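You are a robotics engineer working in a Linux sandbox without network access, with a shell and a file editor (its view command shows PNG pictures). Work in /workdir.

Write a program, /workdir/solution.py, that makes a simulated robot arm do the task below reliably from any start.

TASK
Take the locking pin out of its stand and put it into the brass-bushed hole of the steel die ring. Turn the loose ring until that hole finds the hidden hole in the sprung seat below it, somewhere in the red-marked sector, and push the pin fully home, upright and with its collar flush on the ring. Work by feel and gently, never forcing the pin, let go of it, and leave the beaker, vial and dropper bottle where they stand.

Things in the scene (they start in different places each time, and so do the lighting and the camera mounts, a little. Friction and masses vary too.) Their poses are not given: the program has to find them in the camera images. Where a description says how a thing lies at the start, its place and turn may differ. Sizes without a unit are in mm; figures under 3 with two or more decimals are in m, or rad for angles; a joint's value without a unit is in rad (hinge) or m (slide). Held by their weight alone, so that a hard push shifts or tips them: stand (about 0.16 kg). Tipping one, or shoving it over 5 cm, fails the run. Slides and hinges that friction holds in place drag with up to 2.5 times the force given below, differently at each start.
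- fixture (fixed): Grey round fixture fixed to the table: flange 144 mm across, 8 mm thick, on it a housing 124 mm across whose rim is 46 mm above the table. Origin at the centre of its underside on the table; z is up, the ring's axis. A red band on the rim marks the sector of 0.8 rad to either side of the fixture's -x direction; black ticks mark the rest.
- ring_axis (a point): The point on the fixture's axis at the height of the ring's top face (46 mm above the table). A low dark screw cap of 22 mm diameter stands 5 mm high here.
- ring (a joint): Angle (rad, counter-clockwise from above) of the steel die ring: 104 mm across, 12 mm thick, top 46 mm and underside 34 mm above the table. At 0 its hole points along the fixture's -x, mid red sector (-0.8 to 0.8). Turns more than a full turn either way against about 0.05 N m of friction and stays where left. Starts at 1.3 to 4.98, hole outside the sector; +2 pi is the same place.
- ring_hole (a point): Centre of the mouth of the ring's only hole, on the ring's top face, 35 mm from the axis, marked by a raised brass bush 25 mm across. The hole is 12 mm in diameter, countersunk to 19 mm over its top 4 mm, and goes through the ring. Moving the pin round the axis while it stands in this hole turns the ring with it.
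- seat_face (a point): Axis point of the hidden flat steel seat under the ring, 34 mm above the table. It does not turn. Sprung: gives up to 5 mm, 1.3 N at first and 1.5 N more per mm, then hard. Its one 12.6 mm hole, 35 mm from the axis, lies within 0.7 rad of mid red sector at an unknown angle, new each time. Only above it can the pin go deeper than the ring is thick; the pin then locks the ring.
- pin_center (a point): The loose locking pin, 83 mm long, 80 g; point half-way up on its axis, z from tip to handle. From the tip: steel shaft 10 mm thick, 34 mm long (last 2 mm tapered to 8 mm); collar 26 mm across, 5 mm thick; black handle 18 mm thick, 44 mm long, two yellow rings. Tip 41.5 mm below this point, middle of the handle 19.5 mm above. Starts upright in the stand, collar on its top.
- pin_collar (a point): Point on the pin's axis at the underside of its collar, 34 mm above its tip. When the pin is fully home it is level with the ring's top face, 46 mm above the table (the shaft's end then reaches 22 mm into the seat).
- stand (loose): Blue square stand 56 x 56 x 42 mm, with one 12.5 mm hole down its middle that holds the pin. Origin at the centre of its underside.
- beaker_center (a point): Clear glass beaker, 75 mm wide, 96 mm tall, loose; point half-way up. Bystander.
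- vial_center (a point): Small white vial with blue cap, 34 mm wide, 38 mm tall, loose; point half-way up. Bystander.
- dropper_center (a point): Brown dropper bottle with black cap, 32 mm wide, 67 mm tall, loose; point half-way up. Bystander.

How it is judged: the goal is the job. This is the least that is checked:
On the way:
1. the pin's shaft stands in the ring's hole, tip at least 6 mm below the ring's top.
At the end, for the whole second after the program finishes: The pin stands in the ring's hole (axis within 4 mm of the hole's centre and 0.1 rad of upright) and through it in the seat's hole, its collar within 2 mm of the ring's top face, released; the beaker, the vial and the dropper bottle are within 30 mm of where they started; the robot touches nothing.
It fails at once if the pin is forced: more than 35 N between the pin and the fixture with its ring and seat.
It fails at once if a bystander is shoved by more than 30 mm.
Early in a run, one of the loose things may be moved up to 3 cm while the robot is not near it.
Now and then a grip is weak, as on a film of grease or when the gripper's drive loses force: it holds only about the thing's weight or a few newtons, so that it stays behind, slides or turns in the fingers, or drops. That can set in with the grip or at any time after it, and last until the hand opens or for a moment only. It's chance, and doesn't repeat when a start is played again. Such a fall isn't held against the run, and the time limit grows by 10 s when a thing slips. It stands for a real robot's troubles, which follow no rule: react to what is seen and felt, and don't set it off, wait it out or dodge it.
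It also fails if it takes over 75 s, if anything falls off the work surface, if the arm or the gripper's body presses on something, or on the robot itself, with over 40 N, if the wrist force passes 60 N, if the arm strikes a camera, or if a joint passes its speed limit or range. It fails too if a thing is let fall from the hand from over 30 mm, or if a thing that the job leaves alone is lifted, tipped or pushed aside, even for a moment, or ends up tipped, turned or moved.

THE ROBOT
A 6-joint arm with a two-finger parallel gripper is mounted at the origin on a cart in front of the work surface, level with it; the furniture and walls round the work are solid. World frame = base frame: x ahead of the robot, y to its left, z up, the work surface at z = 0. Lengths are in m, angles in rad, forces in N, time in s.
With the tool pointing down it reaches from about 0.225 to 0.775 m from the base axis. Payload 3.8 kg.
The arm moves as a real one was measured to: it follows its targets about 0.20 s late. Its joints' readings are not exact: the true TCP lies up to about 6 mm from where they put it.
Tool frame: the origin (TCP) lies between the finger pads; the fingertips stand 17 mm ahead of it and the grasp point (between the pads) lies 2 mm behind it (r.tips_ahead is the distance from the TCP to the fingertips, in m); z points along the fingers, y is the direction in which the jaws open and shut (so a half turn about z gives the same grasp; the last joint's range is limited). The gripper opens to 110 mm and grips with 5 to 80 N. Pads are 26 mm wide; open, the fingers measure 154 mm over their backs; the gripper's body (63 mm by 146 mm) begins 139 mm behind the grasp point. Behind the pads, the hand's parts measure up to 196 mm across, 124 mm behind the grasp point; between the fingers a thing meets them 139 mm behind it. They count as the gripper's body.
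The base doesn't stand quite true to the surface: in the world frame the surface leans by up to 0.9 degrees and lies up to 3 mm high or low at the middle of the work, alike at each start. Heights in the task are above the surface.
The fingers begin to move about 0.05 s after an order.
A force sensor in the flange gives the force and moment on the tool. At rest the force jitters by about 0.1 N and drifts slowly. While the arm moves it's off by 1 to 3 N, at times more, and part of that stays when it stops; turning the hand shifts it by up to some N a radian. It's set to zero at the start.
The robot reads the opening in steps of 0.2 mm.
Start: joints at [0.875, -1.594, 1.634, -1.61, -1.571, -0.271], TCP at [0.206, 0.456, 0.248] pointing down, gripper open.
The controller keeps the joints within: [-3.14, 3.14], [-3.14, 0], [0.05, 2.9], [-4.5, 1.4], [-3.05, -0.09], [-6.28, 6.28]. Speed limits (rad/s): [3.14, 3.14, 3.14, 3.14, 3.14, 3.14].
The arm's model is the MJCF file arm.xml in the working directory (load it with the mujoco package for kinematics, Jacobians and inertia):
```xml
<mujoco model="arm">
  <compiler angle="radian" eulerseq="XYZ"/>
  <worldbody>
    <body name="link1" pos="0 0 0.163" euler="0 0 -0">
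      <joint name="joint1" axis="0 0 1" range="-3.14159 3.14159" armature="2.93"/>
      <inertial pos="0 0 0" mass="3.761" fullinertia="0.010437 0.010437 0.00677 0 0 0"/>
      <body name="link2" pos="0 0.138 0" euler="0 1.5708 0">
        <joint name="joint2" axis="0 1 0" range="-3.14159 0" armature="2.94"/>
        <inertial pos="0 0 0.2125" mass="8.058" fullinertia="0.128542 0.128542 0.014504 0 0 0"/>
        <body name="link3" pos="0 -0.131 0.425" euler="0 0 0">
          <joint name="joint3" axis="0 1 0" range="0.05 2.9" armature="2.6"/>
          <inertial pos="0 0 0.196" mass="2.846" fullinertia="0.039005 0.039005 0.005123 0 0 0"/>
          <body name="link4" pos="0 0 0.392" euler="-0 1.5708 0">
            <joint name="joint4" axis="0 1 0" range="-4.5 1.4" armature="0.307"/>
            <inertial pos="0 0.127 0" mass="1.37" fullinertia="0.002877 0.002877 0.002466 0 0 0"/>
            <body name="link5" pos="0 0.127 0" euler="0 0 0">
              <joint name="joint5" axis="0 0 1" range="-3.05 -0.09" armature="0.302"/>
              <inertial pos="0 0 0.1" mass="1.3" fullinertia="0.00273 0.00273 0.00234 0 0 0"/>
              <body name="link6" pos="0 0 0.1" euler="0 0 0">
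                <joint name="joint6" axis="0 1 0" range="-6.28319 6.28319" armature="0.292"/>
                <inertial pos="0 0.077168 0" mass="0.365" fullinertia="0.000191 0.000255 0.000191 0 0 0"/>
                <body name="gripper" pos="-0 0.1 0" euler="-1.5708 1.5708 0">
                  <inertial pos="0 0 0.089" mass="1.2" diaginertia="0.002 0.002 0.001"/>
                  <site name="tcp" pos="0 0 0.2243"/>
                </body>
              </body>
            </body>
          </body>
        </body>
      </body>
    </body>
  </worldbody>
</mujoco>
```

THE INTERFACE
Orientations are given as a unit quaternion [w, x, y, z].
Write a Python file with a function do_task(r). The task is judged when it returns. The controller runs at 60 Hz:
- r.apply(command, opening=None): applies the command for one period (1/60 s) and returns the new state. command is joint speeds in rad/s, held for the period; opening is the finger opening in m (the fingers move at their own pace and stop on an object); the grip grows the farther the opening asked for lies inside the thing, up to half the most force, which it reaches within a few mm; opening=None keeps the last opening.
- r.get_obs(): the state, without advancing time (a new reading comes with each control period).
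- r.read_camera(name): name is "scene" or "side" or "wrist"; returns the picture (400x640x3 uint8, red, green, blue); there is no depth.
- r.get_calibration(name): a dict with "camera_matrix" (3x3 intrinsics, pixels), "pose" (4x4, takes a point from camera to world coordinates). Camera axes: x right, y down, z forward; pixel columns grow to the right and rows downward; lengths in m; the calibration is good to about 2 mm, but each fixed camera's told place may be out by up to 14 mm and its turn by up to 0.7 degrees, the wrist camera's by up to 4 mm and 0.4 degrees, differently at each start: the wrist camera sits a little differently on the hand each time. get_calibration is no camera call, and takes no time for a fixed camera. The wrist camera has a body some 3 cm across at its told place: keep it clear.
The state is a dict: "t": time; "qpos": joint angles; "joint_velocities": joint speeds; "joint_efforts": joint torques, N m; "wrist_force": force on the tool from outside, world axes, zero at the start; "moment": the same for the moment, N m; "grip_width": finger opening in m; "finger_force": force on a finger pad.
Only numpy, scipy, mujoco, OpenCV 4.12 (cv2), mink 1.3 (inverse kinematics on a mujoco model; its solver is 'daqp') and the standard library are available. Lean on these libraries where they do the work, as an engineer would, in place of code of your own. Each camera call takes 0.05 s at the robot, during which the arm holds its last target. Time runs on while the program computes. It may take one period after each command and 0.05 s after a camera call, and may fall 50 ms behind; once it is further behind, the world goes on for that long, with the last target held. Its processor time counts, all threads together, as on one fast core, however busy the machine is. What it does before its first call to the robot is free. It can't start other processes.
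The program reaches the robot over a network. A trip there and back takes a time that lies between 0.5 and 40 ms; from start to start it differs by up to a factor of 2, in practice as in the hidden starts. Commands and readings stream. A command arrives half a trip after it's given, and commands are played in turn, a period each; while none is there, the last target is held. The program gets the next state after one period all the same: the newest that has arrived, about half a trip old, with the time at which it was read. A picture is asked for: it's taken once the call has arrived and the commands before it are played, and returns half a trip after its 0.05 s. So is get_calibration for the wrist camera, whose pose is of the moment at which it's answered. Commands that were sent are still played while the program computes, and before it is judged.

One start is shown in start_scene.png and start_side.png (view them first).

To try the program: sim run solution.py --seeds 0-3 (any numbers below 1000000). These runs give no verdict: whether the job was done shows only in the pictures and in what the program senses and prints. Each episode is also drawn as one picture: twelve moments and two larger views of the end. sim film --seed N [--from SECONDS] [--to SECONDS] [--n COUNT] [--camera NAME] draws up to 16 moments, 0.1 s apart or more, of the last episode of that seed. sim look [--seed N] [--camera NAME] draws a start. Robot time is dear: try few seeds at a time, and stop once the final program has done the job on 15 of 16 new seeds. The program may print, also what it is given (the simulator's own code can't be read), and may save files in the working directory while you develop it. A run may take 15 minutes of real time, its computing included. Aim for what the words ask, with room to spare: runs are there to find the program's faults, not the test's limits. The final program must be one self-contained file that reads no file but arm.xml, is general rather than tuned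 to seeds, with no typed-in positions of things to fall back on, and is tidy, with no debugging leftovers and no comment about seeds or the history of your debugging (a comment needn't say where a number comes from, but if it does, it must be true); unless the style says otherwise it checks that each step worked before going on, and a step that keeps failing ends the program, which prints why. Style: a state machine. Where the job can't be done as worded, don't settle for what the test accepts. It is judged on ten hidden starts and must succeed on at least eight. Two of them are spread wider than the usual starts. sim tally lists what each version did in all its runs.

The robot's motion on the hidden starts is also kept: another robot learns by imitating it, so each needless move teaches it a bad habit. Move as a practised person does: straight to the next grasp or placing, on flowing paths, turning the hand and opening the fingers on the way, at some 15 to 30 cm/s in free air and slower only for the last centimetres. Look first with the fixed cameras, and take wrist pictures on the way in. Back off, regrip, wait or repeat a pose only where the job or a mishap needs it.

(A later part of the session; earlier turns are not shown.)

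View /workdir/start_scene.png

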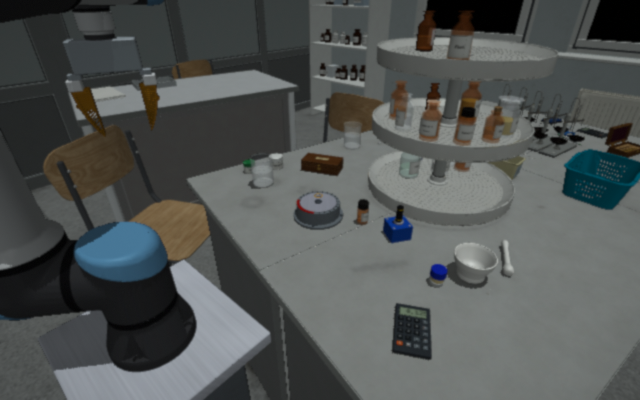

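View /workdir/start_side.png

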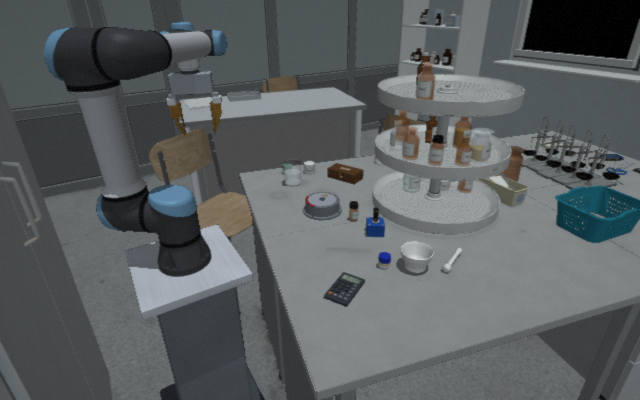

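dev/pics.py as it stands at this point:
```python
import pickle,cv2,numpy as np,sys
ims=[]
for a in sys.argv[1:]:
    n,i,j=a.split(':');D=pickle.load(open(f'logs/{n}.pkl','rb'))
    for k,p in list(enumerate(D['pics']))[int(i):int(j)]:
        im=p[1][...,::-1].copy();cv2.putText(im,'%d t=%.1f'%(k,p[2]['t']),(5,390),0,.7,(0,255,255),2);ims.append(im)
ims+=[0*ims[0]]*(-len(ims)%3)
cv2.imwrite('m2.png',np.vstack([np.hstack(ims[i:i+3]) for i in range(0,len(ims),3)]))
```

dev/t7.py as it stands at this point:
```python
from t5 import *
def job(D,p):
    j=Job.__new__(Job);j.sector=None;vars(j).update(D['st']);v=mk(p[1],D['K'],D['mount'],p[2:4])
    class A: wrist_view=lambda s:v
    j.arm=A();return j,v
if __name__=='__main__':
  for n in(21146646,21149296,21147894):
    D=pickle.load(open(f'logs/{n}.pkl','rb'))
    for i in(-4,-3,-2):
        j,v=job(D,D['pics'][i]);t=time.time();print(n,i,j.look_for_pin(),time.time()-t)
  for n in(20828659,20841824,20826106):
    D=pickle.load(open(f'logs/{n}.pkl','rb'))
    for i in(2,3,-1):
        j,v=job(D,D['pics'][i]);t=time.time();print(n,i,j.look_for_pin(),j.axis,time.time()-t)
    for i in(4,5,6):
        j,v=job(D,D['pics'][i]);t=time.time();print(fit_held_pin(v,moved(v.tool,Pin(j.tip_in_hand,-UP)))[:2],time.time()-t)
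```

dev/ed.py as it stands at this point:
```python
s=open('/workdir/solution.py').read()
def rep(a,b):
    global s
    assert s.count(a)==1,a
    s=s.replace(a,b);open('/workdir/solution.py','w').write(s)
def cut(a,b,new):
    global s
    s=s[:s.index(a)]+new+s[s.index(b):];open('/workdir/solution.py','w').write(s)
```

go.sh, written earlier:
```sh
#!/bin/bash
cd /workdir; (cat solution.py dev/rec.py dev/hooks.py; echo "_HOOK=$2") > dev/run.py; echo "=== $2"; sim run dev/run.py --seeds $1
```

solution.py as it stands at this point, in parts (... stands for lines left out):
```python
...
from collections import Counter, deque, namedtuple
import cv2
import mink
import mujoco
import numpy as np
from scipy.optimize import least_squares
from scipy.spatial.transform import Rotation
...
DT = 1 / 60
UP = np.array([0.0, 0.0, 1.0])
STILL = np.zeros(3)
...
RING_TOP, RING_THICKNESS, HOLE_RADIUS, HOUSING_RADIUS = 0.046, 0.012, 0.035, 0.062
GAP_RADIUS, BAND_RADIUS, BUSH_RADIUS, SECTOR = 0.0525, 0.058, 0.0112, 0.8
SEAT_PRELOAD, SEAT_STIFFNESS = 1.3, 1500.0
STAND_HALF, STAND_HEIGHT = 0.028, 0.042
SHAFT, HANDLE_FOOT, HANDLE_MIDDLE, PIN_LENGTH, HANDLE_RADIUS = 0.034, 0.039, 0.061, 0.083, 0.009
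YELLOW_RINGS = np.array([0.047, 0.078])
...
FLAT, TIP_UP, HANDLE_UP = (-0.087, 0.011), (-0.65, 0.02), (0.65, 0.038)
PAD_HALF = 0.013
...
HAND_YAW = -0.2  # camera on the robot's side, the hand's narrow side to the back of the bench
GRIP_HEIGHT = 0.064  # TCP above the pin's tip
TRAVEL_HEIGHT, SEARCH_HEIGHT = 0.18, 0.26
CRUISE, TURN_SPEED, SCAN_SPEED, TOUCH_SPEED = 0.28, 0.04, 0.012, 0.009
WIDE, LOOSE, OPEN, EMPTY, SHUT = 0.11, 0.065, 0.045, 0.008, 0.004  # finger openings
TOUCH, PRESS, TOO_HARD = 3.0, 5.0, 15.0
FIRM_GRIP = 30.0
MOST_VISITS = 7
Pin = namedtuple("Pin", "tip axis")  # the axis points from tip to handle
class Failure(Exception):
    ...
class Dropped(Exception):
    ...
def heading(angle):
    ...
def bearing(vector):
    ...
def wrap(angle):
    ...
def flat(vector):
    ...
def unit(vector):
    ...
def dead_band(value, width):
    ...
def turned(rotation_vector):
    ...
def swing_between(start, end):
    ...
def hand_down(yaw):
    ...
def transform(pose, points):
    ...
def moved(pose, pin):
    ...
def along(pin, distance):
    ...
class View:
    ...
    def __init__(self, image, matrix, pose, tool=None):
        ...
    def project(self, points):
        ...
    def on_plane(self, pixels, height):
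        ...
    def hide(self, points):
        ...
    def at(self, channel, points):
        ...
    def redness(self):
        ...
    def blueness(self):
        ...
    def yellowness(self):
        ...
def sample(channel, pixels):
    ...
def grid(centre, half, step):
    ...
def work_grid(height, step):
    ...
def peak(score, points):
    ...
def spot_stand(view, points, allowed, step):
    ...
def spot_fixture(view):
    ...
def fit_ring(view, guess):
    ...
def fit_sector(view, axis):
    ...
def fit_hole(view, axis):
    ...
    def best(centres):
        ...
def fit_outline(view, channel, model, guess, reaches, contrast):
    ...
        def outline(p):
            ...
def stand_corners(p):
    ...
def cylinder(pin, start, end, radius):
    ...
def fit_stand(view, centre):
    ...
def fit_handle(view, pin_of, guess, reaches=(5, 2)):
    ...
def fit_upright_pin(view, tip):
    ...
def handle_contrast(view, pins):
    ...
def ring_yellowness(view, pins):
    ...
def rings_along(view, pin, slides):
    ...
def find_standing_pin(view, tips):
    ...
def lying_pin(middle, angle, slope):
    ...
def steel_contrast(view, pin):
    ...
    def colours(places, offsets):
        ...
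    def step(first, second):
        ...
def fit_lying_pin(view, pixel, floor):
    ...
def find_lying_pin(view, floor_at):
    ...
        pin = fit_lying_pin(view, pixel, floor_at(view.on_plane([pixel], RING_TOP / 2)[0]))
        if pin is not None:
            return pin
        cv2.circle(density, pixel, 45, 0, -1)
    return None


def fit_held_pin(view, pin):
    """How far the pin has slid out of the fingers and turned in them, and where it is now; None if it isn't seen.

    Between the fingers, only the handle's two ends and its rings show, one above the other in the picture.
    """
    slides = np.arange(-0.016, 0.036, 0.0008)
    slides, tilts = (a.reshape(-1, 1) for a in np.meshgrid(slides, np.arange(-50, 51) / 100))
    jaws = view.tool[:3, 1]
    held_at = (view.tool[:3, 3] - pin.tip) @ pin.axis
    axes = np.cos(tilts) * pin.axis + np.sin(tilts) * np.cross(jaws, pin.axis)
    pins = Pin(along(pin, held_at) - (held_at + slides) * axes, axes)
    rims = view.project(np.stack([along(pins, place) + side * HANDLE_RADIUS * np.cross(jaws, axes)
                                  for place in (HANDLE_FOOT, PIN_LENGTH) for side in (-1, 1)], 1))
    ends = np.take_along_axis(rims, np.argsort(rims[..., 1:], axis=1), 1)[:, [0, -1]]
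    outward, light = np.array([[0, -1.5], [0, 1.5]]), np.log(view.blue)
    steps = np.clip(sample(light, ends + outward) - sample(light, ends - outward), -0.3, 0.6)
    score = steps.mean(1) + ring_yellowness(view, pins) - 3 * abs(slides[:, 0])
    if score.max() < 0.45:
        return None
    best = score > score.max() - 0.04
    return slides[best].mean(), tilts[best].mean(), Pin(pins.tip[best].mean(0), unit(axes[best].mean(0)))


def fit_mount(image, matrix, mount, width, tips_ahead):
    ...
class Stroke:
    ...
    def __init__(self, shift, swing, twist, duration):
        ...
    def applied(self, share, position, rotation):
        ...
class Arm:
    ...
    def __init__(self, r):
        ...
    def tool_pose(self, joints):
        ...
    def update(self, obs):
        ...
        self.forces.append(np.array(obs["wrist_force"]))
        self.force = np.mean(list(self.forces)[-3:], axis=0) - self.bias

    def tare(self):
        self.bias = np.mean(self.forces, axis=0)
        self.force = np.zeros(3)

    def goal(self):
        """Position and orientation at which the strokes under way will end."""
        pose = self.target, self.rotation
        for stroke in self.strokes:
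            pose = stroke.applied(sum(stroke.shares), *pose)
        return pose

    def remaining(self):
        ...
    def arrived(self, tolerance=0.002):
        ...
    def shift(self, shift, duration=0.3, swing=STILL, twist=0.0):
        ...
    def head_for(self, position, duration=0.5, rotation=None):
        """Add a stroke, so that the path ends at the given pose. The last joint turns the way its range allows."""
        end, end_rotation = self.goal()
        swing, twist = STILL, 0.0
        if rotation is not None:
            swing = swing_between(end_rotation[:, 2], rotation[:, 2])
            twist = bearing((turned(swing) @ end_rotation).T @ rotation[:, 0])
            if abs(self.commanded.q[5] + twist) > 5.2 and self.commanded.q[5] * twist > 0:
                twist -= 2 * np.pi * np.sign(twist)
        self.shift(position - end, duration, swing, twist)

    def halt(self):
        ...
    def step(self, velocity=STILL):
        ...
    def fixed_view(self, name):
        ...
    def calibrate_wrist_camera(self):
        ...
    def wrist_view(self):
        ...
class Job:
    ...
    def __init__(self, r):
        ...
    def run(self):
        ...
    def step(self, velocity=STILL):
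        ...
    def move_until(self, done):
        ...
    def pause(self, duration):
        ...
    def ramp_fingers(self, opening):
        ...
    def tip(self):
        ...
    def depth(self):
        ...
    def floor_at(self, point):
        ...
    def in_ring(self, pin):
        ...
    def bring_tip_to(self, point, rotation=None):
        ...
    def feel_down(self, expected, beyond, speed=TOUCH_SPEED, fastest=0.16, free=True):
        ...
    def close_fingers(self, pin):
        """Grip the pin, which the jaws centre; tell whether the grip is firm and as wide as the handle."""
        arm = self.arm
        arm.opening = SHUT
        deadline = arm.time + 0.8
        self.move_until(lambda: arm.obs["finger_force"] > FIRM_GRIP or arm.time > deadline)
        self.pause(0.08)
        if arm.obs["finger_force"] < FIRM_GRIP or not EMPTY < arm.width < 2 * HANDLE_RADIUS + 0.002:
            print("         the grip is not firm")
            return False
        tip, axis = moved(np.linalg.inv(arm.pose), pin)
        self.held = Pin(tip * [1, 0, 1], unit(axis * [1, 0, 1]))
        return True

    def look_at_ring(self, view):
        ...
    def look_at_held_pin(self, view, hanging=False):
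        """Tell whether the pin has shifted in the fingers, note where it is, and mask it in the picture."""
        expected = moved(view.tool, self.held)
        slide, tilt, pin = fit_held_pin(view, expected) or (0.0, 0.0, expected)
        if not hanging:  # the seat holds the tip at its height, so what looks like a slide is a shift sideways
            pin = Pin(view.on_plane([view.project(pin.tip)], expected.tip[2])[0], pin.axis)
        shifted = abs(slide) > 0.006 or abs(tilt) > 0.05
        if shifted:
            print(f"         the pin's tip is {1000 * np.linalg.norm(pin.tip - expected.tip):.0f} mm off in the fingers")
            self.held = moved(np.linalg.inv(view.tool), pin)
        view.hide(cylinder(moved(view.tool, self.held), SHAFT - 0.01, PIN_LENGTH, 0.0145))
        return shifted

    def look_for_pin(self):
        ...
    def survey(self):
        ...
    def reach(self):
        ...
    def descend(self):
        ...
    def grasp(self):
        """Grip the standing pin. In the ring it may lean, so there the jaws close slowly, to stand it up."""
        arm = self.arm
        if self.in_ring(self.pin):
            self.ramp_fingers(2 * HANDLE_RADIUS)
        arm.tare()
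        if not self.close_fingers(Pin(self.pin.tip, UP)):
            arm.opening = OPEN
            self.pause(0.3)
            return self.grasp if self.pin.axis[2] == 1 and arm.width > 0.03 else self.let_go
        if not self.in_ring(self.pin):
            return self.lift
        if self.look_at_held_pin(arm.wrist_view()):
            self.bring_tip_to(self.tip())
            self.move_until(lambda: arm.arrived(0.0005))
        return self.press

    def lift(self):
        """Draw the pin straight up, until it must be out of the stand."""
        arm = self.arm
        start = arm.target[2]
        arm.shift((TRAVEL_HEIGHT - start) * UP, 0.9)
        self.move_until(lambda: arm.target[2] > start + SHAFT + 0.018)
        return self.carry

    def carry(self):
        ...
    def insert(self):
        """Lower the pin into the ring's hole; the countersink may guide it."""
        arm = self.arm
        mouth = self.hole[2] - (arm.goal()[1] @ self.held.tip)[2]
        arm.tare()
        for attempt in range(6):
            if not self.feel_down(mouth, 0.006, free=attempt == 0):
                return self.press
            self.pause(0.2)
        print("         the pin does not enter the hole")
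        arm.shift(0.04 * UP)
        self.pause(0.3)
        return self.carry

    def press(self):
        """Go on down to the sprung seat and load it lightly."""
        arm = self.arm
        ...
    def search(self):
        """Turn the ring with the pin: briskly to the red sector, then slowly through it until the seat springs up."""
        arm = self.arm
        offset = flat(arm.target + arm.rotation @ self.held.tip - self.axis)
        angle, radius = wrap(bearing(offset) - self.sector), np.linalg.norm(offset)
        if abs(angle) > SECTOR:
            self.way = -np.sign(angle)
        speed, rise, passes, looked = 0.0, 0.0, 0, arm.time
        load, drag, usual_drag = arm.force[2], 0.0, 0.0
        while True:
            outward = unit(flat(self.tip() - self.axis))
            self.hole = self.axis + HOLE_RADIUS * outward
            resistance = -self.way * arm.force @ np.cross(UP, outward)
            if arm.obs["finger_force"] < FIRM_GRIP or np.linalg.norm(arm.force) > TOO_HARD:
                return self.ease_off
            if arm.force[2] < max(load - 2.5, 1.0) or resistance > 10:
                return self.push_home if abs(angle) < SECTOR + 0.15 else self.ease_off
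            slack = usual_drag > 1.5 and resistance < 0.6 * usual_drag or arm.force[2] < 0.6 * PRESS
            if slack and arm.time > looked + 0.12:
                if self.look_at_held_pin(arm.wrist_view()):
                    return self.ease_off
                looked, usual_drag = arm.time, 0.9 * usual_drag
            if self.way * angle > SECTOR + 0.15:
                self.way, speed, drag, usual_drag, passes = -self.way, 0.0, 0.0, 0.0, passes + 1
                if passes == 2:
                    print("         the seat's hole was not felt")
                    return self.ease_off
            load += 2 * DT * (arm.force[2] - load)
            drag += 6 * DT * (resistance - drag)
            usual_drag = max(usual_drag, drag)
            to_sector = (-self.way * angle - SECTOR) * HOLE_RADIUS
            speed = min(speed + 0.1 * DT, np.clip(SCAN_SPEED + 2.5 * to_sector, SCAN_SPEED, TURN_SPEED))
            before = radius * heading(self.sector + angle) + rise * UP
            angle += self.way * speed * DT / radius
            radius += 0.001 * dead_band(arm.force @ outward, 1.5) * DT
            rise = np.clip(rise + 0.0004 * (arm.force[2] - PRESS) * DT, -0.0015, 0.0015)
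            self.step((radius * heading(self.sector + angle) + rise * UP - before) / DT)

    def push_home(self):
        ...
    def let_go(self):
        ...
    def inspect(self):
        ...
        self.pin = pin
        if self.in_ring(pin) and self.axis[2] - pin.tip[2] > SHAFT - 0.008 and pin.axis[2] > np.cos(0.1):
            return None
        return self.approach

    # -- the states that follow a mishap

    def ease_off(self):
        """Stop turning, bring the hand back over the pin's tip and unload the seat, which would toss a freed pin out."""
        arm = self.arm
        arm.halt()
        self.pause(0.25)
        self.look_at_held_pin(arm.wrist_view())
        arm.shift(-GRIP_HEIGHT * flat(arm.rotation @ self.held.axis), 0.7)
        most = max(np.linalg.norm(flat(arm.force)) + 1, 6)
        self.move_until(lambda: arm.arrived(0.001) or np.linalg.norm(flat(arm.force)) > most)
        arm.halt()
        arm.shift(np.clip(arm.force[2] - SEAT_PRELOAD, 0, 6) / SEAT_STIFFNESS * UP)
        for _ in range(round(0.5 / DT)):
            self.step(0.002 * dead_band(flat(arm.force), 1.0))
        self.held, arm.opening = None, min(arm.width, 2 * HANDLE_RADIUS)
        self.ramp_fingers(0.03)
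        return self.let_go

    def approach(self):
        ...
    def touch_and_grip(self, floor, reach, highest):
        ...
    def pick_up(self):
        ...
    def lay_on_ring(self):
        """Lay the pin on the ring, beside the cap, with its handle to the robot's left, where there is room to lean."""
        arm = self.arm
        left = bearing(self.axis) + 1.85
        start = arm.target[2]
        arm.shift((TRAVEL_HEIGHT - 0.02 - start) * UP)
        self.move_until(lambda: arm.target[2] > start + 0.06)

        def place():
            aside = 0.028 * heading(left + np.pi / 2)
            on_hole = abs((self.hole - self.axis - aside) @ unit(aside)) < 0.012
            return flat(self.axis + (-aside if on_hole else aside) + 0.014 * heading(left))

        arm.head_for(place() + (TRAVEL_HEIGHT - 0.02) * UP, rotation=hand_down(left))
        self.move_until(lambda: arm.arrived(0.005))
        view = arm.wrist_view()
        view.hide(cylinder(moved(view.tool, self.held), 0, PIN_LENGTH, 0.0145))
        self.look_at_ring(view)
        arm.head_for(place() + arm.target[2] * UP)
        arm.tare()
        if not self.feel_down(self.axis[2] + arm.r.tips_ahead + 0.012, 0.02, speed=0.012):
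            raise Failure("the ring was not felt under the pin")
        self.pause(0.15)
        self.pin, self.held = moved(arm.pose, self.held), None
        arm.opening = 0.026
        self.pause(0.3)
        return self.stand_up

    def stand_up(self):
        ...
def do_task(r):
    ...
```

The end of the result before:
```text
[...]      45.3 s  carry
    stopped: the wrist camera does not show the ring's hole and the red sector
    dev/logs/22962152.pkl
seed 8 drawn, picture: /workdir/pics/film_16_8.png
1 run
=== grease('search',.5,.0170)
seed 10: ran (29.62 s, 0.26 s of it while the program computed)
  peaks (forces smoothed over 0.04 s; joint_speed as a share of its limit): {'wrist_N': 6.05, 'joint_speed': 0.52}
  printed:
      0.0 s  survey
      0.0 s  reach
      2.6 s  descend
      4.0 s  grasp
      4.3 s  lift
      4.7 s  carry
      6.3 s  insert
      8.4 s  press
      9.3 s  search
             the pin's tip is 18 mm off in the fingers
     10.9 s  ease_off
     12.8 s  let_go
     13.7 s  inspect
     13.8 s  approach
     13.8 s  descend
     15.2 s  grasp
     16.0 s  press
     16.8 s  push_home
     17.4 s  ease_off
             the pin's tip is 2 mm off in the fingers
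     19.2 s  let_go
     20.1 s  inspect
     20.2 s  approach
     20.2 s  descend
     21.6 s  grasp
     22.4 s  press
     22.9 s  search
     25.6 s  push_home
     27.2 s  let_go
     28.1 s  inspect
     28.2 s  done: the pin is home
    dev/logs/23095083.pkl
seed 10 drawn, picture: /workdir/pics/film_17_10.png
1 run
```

```bash
cd /workdir/dev; python pl.py 22962152:11:30 23095083:8:28; python pics.py 22962152:6:12 23095083:7:13; cd ..; sim film --seed 8 --from 13 --to 27 --n 12 --camera side
```

View /workdir/dev/m2.png

View /workdir/dev/m.png

```text
picture: /workdir/pics/part_1_8.png
```

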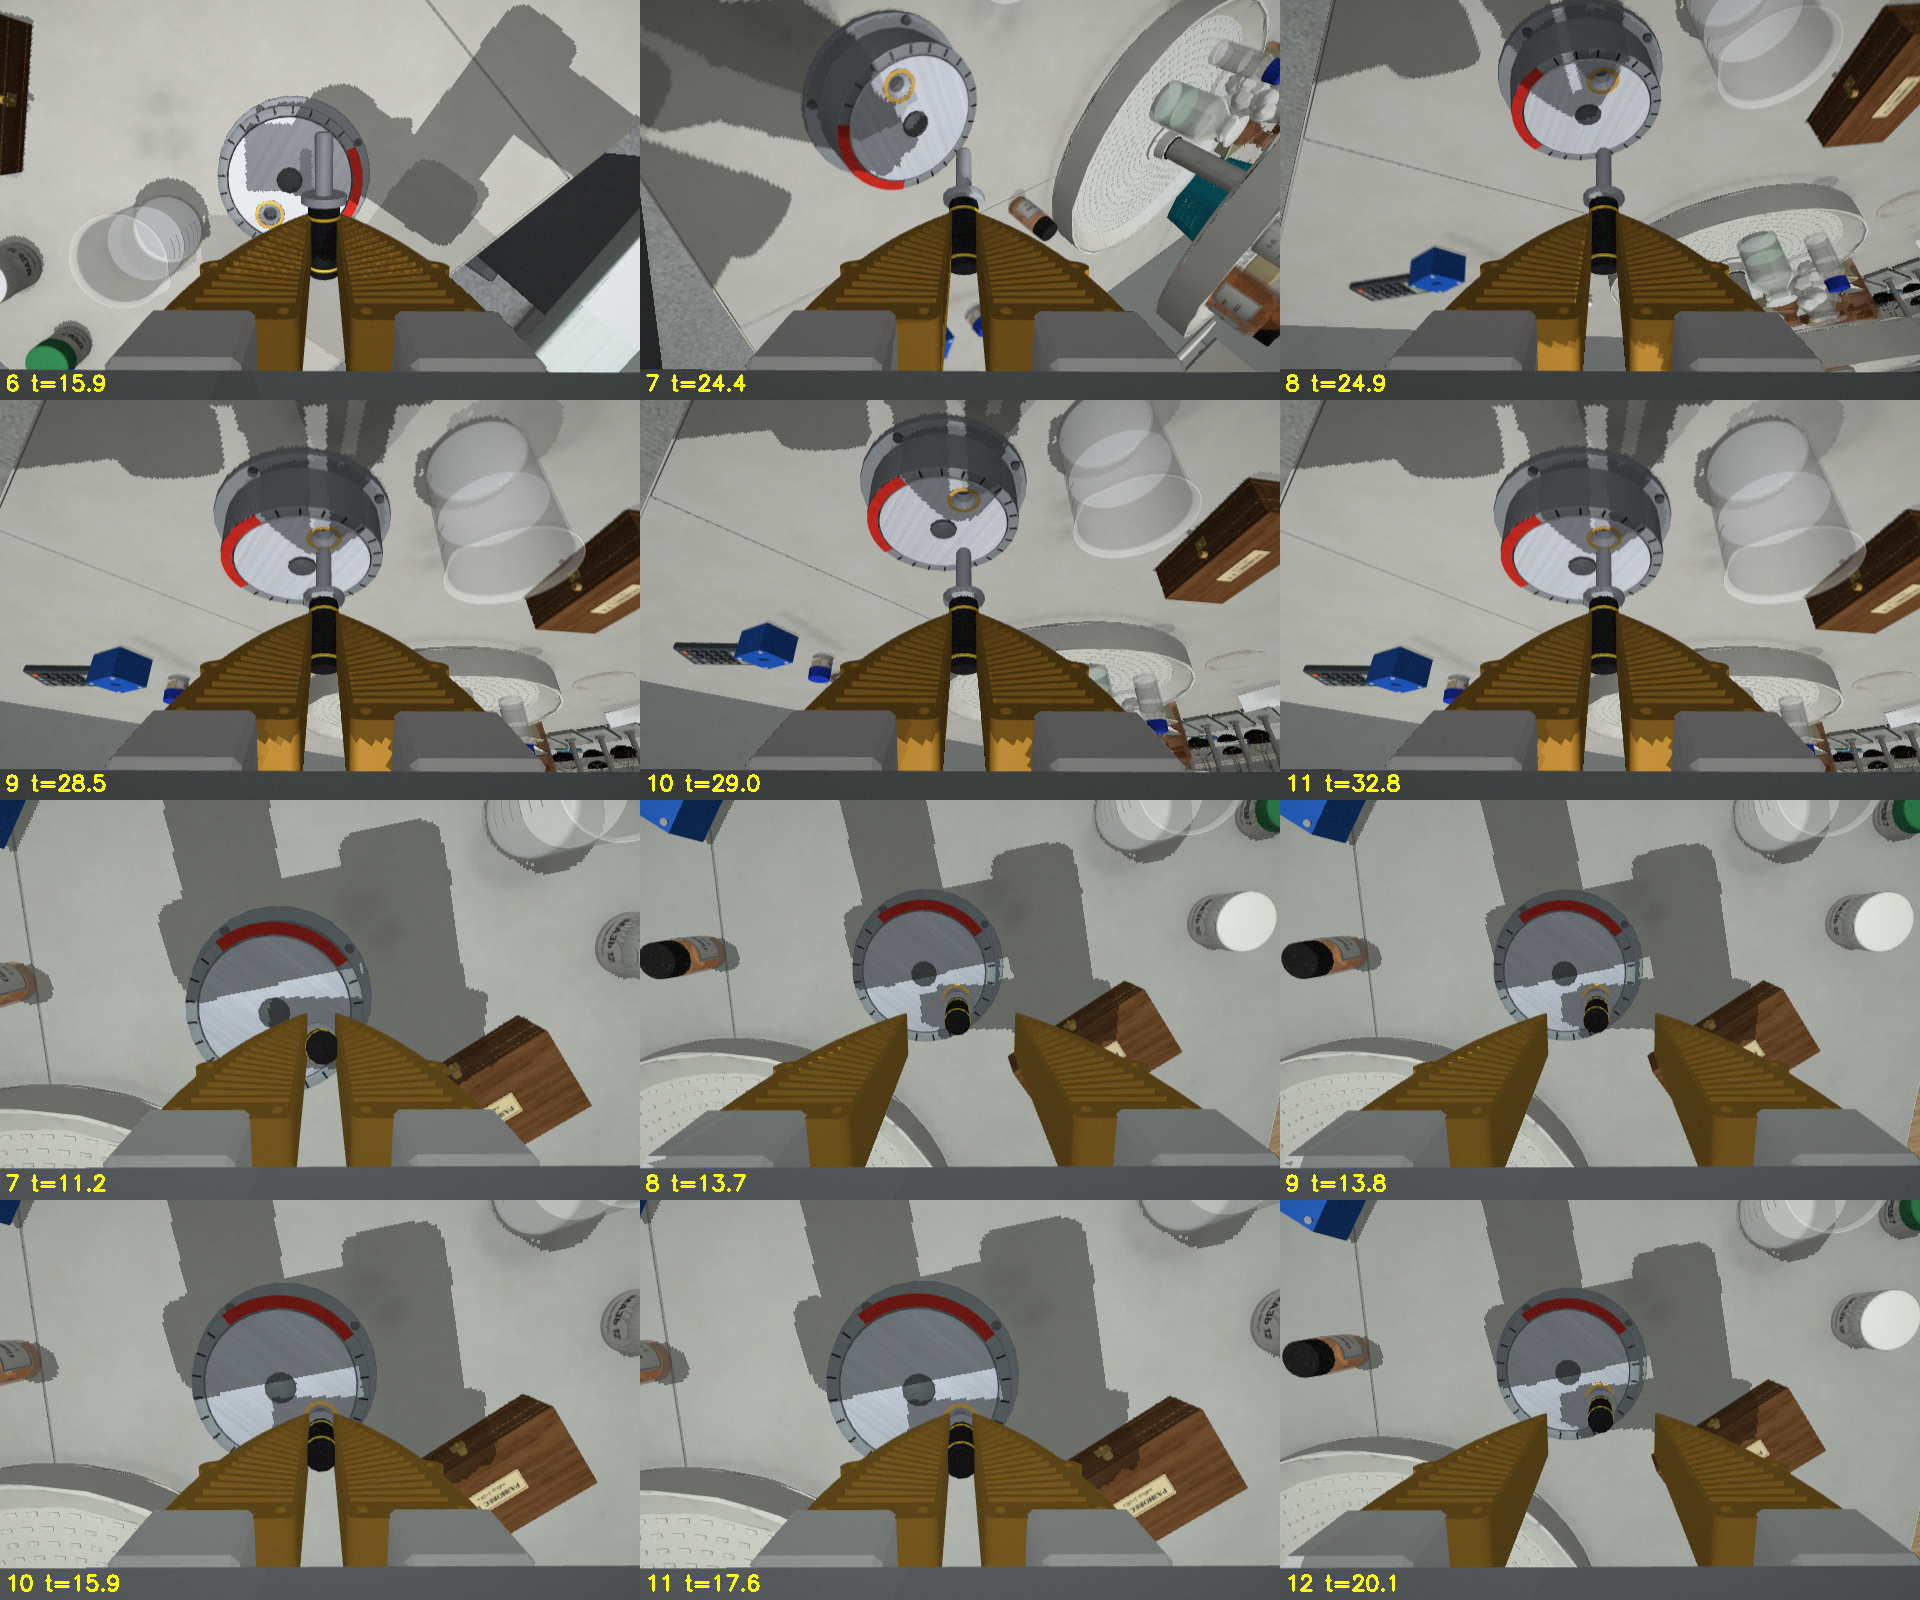

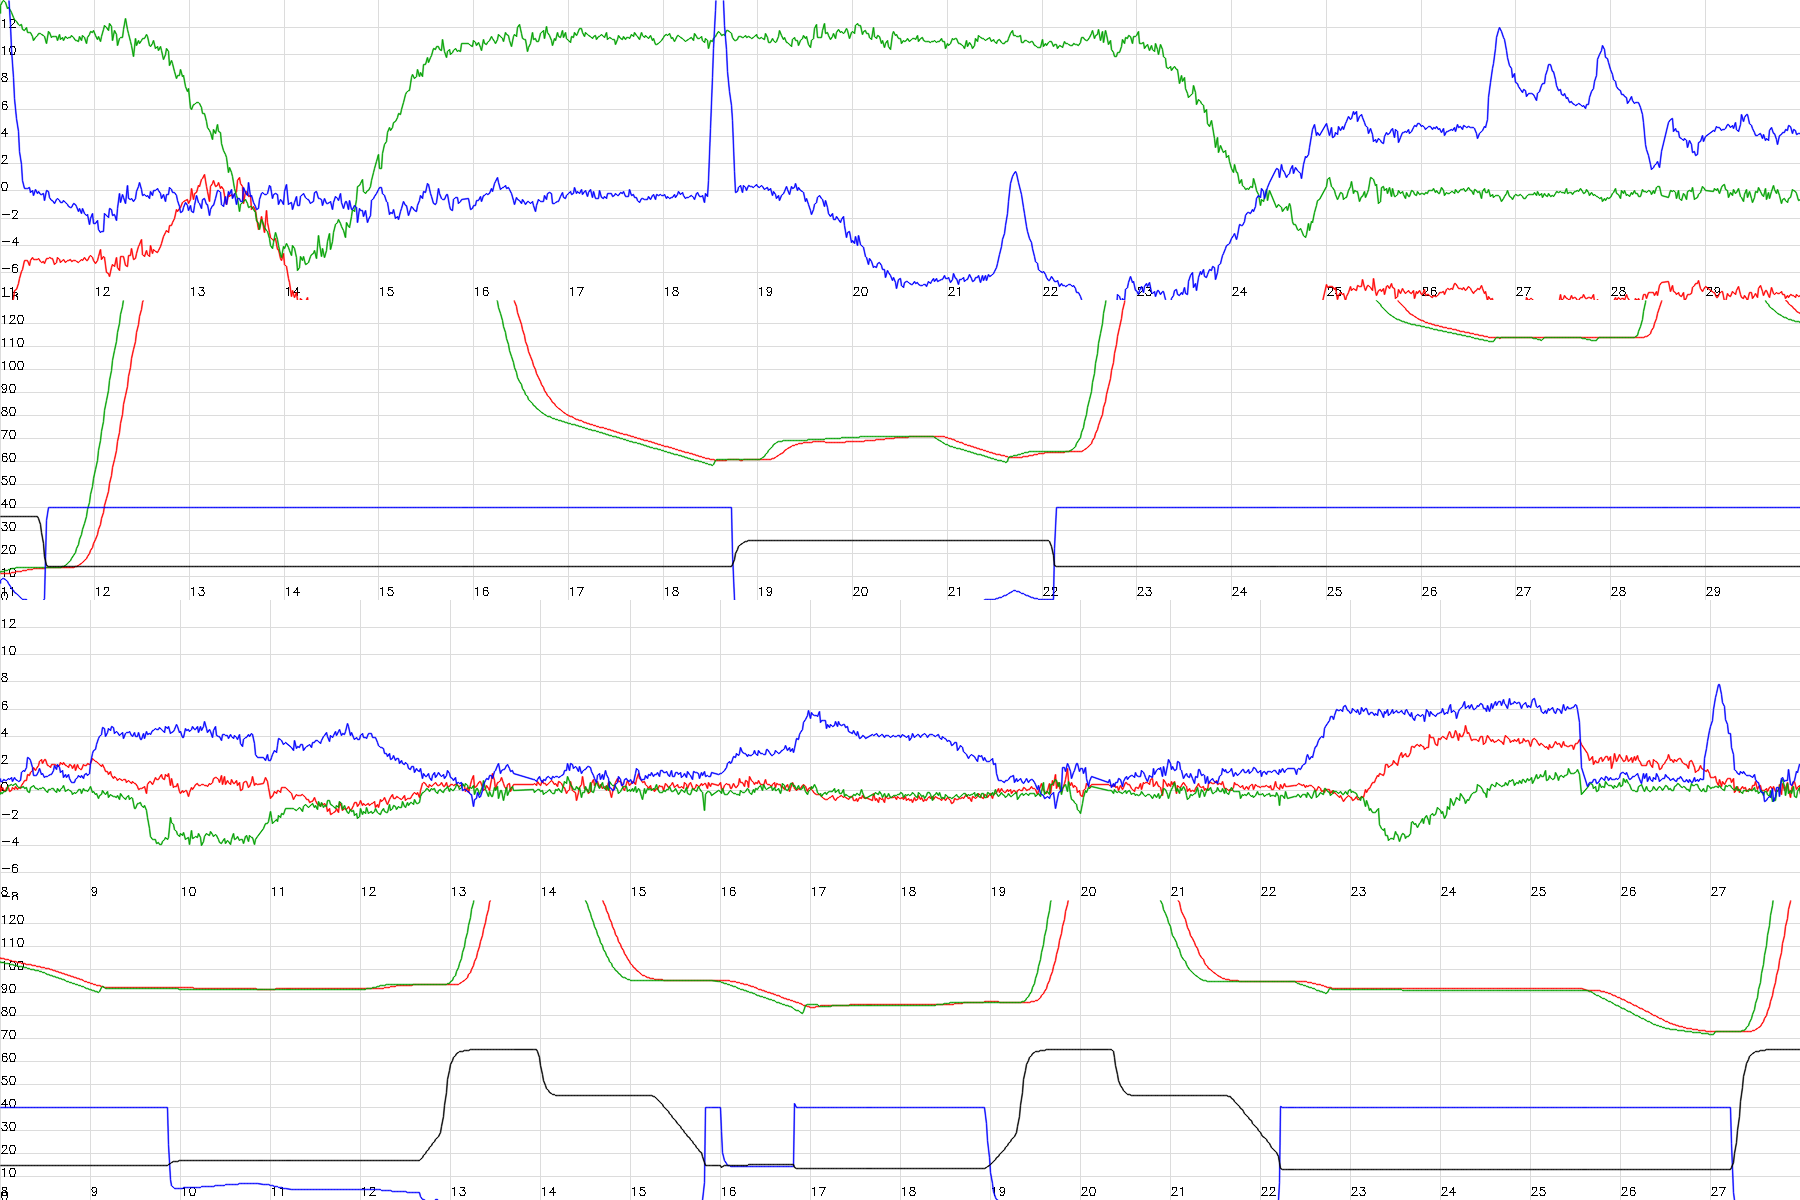

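```bash
cd /workdir; sim film --seed 8 --from 21.8 --to 28 --n 6 --camera wrist; cd dev; cat > t10.py <<'E'
from t7 import *
D=pickle.load(open('logs/22962152.pkl','rb'));print(D['st'])
for i in range(6,19):
    j,v=job(D,D['pics'][i]);a=fit_ring(v,j.axis);print(i,v.tool[:3,3],v.tool[:3,2],a,None if a is None else fit_hole(v,a))
for l in D['log'][::6]:
    if 26.3<l[0]['t']<28.3 or 21.4<l[0]['t']<22.3:print(l[0]['t'],fk(l[0]['qpos'])[:3,3],l[0]['wrist_force'])
E
python t10.py
```

View /workdir/pics/part_2_8.png

```text
picture: /workdir/pics/part_2_8.png
{'stand': array([ 0.3842, -0.246 , -0.0067]), 'axis': array([0.4605, 0.1375, 0.0447]), 'hole': array([0.4578, 0.1729, 0.0447]), 'sector': np.float64(-2.844886680750757), 'way': 1}
6 [0.4267 0.1357 0.1599] [-0.0002  0.     -1.    ] [0.4597 0.1383 0.044 ] [0.4573 0.1728 0.044 ]
7 [0.4241 0.142  0.1641] [ 0.3854 -0.5927 -0.7072] [0.4603 0.1387 0.0437] [0.4573 0.173  0.0437]
8 [0.4404 0.1675 0.1794] [ 0.3915 -0.6024 -0.6956] [0.4599 0.1385 0.0442] [0.4568 0.1729 0.0442]
9 [0.4509 0.1835 0.1312] [ 0.3951 -0.6087 -0.688 ] None None
10 [0.4506 0.1836 0.1688] [ 0.3954 -0.6085 -0.688 ] [0.4603 0.1379 0.0451] [0.4571 0.1728 0.0451]
11 [0.4509 0.1832 0.13  ] [ 0.395  -0.6088 -0.688 ] None None
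12 [0.4506 0.1833 0.1679] [ 0.3954 -0.6086 -0.688 ] [0.4604 0.1375 0.044 ] [0.4576 0.173  0.044 ]
13 [0.4509 0.1833 0.13  ] [ 0.395  -0.6088 -0.688 ] None None
14 [0.4507 0.1835 0.1688] [ 0.3954 -0.6085 -0.688 ] [0.4604 0.1378 0.045 ] [0.4571 0.1727 0.045 ]
15 [0.4509 0.1832 0.1312] [ 0.3951 -0.6087 -0.688 ] None None
16 [0.4506 0.1833 0.1688] [ 0.3954 -0.6085 -0.688 ] [0.4604 0.1375 0.0448] [0.4574 0.1728 0.0448]
17 [0.4515 0.1834 0.13  ] [ 0.3949 -0.6088 -0.688 ] [0.4607 0.1378 0.044 ] [0.4572 0.173  0.044 ]
18 [0.4512 0.1836 0.1679] [ 0.3954 -0.6086 -0.688 ] None None
21.4667 [0.4239 0.142  0.0638] [ 1.5586 14.6104 -6.1867]
21.5667 [0.424  0.142  0.0627] [ 1.2088 14.5304 -4.0565]
21.6667 [0.4242 0.142  0.0618] [-0.1259 15.2198  0.5132]
21.7667 [0.4243 0.1419 0.0618] [-0.4499 15.0662  0.0072]
21.8667 [0.4242 0.142  0.0625] [ 0.2094 14.5503 -3.489 ]
21.9667 [0.4242 0.142  0.0634] [ 1.3657 14.1552 -5.7524]
22.0667 [0.4241 0.142  0.0639] [ 1.4913 14.5288 -6.5865]
22.1667 [0.4241 0.142  0.0641] [ 1.3611 14.0586 -6.5528]
22.2667 [0.4241 0.142  0.0642] [ 1.1436 14.4397 -6.9368]
26.3833 [0.4501 0.1837 0.1169] [5.7818 3.501  4.8655]
26.4833 [0.4501 0.1837 0.1159] [5.5684 3.7061 4.6217]
26.5833 [0.4501 0.1837 0.115 ] [5.4584 3.6548 4.178 ]
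26.6833 [0.4501 0.1837 0.1141] [5.3912 3.5452 4.6699]
26.7833 [0.4504 0.1836 0.1136] [ 4.5506  3.2954 10.4332]
26.8833 [0.4505 0.1835 0.1136] [ 4.334   3.2542 11.125 ]
26.9833 [0.4504 0.1836 0.1138] [4.317  3.2901 8.5674]
27.0833 [0.4504 0.1836 0.1138] [4.6366 3.0573 7.4041]
27.1833 [0.4505 0.1836 0.1138] [4.7353 3.357  7.0833]
27.2833 [0.4506 0.1835 0.1138] [4.6543 3.1476 7.889 ]
27.3833 [0.4507 0.1835 0.1137] [4.3629 3.3288 8.7596]
27.4833 [0.4506 0.1835 0.1138] [4.7134 3.5149 7.0539]
27.5833 [0.4506 0.1835 0.1139] [5.1058 3.5322 6.5086]
27.6833 [0.4507 0.1835 0.1139] [4.9657 3.7929 6.2913]
27.7833 [0.4507 0.1835 0.1138] [4.9277 3.3094 6.8628]
27.8833 [0.4508 0.1834 0.1136] [4.5854 3.061  9.9826]
27.9833 [0.4509 0.1834 0.1136] [4.3298 3.0696 9.4114]
28.0833 [0.4508 0.1835 0.1138] [4.9968 3.3984 7.4362]
28.1833 [0.4509 0.1834 0.1138] [4.939  3.3623 6.376 ]
28.2833 [0.4509 0.1834 0.1138] [4.7513 3.4506 6.4903]
```

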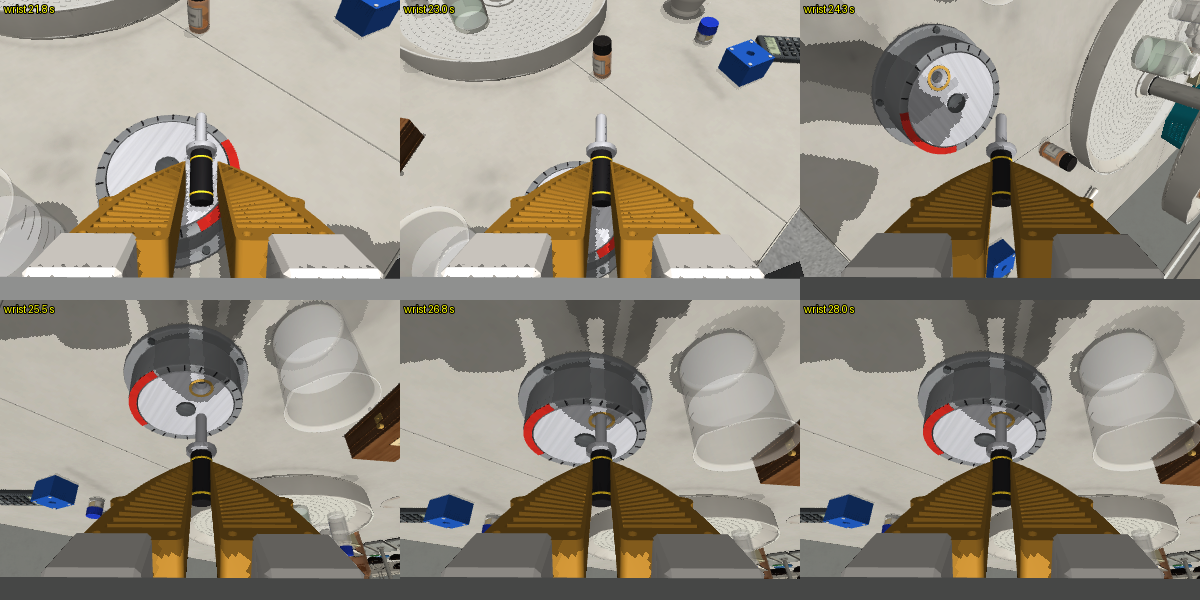

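```bash
cd /workdir/dev; python - <<'E'
from ed import *
rep('''def fit_held_pin(view, pin):''','''def fit_held_pin(view, pin, most_tilt):''')
rep("np.arange(-50, 51) / 100","np.arange(-most_tilt, most_tilt + 0.005, 0.01)")
rep('''        slide, tilt, pin = fit_held_pin(view, expected) or (0.0, 0.0, expected)
''','''        side_on = self.held.axis[2] > -0.8  # from the side, a slide shows well and a tilt does not
        slide, tilt, pin = fit_held_pin(view, expected, 0.0 if side_on else 0.5) or (0.0, 0.0, expected)
''')
rep("shifted = abs(slide) > 0.006 or","shifted = abs(slide) > (0.002 if side_on else 0.006) or")
rep('''        print("         the pin does not enter the hole")
        arm.shift(0.04 * UP)
        self.pause(0.3)
''','''        print("         the pin does not enter the hole")
        view = arm.wrist_view()
        self.look_at_held_pin(view, hanging=True)
        tip = view.on_plane([view.project(self.tip())], self.axis[2])[0]  # it rests on the ring's face
        self.held = Pin(transform(np.linalg.inv(view.tool), tip), self.held.axis)
        arm.shift((TRAVEL_HEIGHT - arm.target[2]) * UP)
        self.move_until(lambda: arm.remaining() < 0.02)
''')
rep("for attempt in range(6):","for attempt in range(5):")
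rep('''            if abs(self.commanded.q[5] + twist) > 5.2 and self.commanded.q[5] * twist > 0:
                twist -= 2 * np.pi * np.sign(twist)
''','''            last_joint = self.commanded.q[5] + twist + bearing(position) - bearing(self.target)
            if abs(last_joint) > 5.8:
                twist -= 2 * np.pi * np.sign(last_joint)
''')
rep("arm.r.tips_ahead + 0.012, 0.02, speed=0.012)","arm.r.tips_ahead + 0.006, 0.014)")
rep('''        self.move_until(lambda: arm.target[2] > start + SHAFT + 0.018)
        return self.carry
''','''        self.move_until(lambda: arm.target[2] > start + SHAFT + 0.018 or not arm.grips_firmly())
        return self.carry if arm.grips_firmly() else self.put_back
''')
rep('''    def goal(self):''','''    def grips_firmly(self):
        return self.obs["finger_force"] > FIRM_GRIP

    def goal(self):''')
rep('''arm.obs["finger_force"] > FIRM_GRIP or arm.time''','''arm.grips_firmly() or arm.time''')
rep('''if arm.obs["finger_force"] < FIRM_GRIP or not EMPTY''','''if not arm.grips_firmly() or not EMPTY''')
rep('''if arm.obs["finger_force"] < FIRM_GRIP or np''','''if not arm.grips_firmly() or np''')
rep('''            arm.opening = OPEN
            self.pause(0.3)
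            return self.grasp if self.pin.axis[2] == 1 and arm.width > 0.03 else self.let_go
''','''            return self.regrip if arm.width > EMPTY else self.let_go
''')
rep('''    def ease_off(self):''','''    def regrip(self):
        """Open the fingers round the standing pin, to grip it afresh."""
        arm = self.arm
        self.held, arm.opening = None, 0.03
        self.pause(0.2)
        arm.head_for(self.pin.tip + GRIP_HEIGHT * UP, 0.2)
        self.move_until(lambda: arm.arrived(0.001))
        return self.grasp

    def put_back(self):
        """Lower the pin back into the stand, because the grip gave way as it was lifted."""
        self.arm.halt()
        self.pause(0.3)
        self.feel_down(self.pin.tip[2] + GRIP_HEIGHT + 0.004, 0.0, speed=0.015, fastest=0.015, free=False)
        return self.regrip

    def ease_off(self):''')
E
sed -i 's#(cat solution.py dev/rec.py#(sed "${3:-}" solution.py; cat dev/rec.py#' go.sh
./go.sh 11 "drop('carry',.65)"; ./go.sh 12 "weak('lift',.3,.0178)"; ./go.sh 13 "grease('search',.4,.0171)" 's/arm.shift(-GRIP_HEIGHT \* flat/arm.shift(-0 * flat/'; ./go.sh 14 "miss(.004,-.002)"
```

```text
=== drop('carry',.65)
seed 11: ran (25.63 s, 0.34 s of it while the program computed)
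  peaks (forces smoothed over 0.04 s; joint_speed as a share of its limit): {'wrist_N': 18.22, 'joint_speed': 0.57}
  printed:
      0.0 s  survey
      0.0 s  reach
      3.5 s  descend
      4.8 s  grasp
      5.1 s  lift
      5.5 s  carry
             the pin slipped out of the fingers
      6.5 s  let_go
      7.4 s  inspect
      7.4 s  approach
      9.1 s  pick_up
     11.4 s  lay_on_ring
     16.4 s  stand_up
     21.9 s  carry
             the pin's tip is 3 mm off in the fingers
    stopped: the wrist camera does not show the ring's hole and the red sector
    dev/logs/23309569.pkl
seed 11 drawn, picture: /workdir/pics/film_18_11.png
1 run
=== weak('lift',.3,.0178)
seed 12: ran (21.27 s, 0.17 s of it while the program computed)
  peaks (forces smoothed over 0.04 s; joint_speed as a share of its limit): {'wrist_N': 8.14, 'joint_speed': 0.46}
  printed:
      0.0 s  survey
      0.0 s  reach
      3.2 s  descend
      4.6 s  grasp
      4.8 s  lift
      5.2 s  put_back
      6.1 s  regrip
      6.5 s  grasp
      6.8 s  lift
      7.2 s  carry
             the pin's tip is 6 mm off in the fingers
      9.2 s  insert
     11.2 s  press
     11.7 s  search
     17.2 s  push_home
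     18.8 s  let_go
     19.8 s  inspect
     19.9 s  done: the pin is home
    dev/logs/23381378.pkl
seed 12 drawn, picture: /workdir/pics/film_19_12.png
1 run
=== grease('search',.4,.0171)
seed 13: ran (38.13 s, 0.38 s of it while the program computed)
  peaks (forces smoothed over 0.04 s; joint_speed as a share of its limit): {'wrist_N': 7.78, 'joint_speed': 0.57}
  printed:
      0.0 s  survey
      0.0 s  reach
      3.2 s  descend
      4.5 s  grasp
      4.8 s  lift
      4.9 s  put_back
      5.2 s  regrip
      5.6 s  grasp
      5.8 s  lift
      6.3 s  carry
      7.6 s  insert
      9.7 s  press
     10.6 s  search
             the pin's tip is 9 mm off in the fingers
     11.2 s  ease_off
     13.0 s  let_go
     13.9 s  inspect
     13.9 s  approach
     15.3 s  pick_up
     17.9 s  lay_on_ring
     23.1 s  stand_up
     28.5 s  carry
     29.1 s  insert
     31.2 s  press
     32.0 s  search
     34.1 s  push_home
     35.7 s  let_go
     36.6 s  inspect
     36.7 s  done: the pin is home
    dev/logs/23557240.pkl
seed 13 drawn, picture: /workdir/pics/film_20_13.png
1 run
=== miss(.004,-.002)
seed 14: ran (20.4 s, 0.16 s of it while the program computed)
  peaks (forces smoothed over 0.04 s; joint_speed as a share of its limit): {'wrist_N': 7.45, 'joint_speed': 0.47}
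  printed:
      0.0 s  survey
      0.0 s  reach
      2.9 s  descend
      4.2 s  grasp
      4.5 s  lift
      4.6 s  put_back
      4.9 s  regrip
      5.3 s  grasp
      5.5 s  lift
      6.0 s  carry
      7.4 s  insert
     10.6 s  press
     11.4 s  search
     16.2 s  push_home
     18.0 s  let_go
     18.9 s  inspect
     19.0 s  done: the pin is home
    dev/logs/23641200.pkl
seed 14 drawn, picture: /workdir/pics/film_21_14.png
1 run
```

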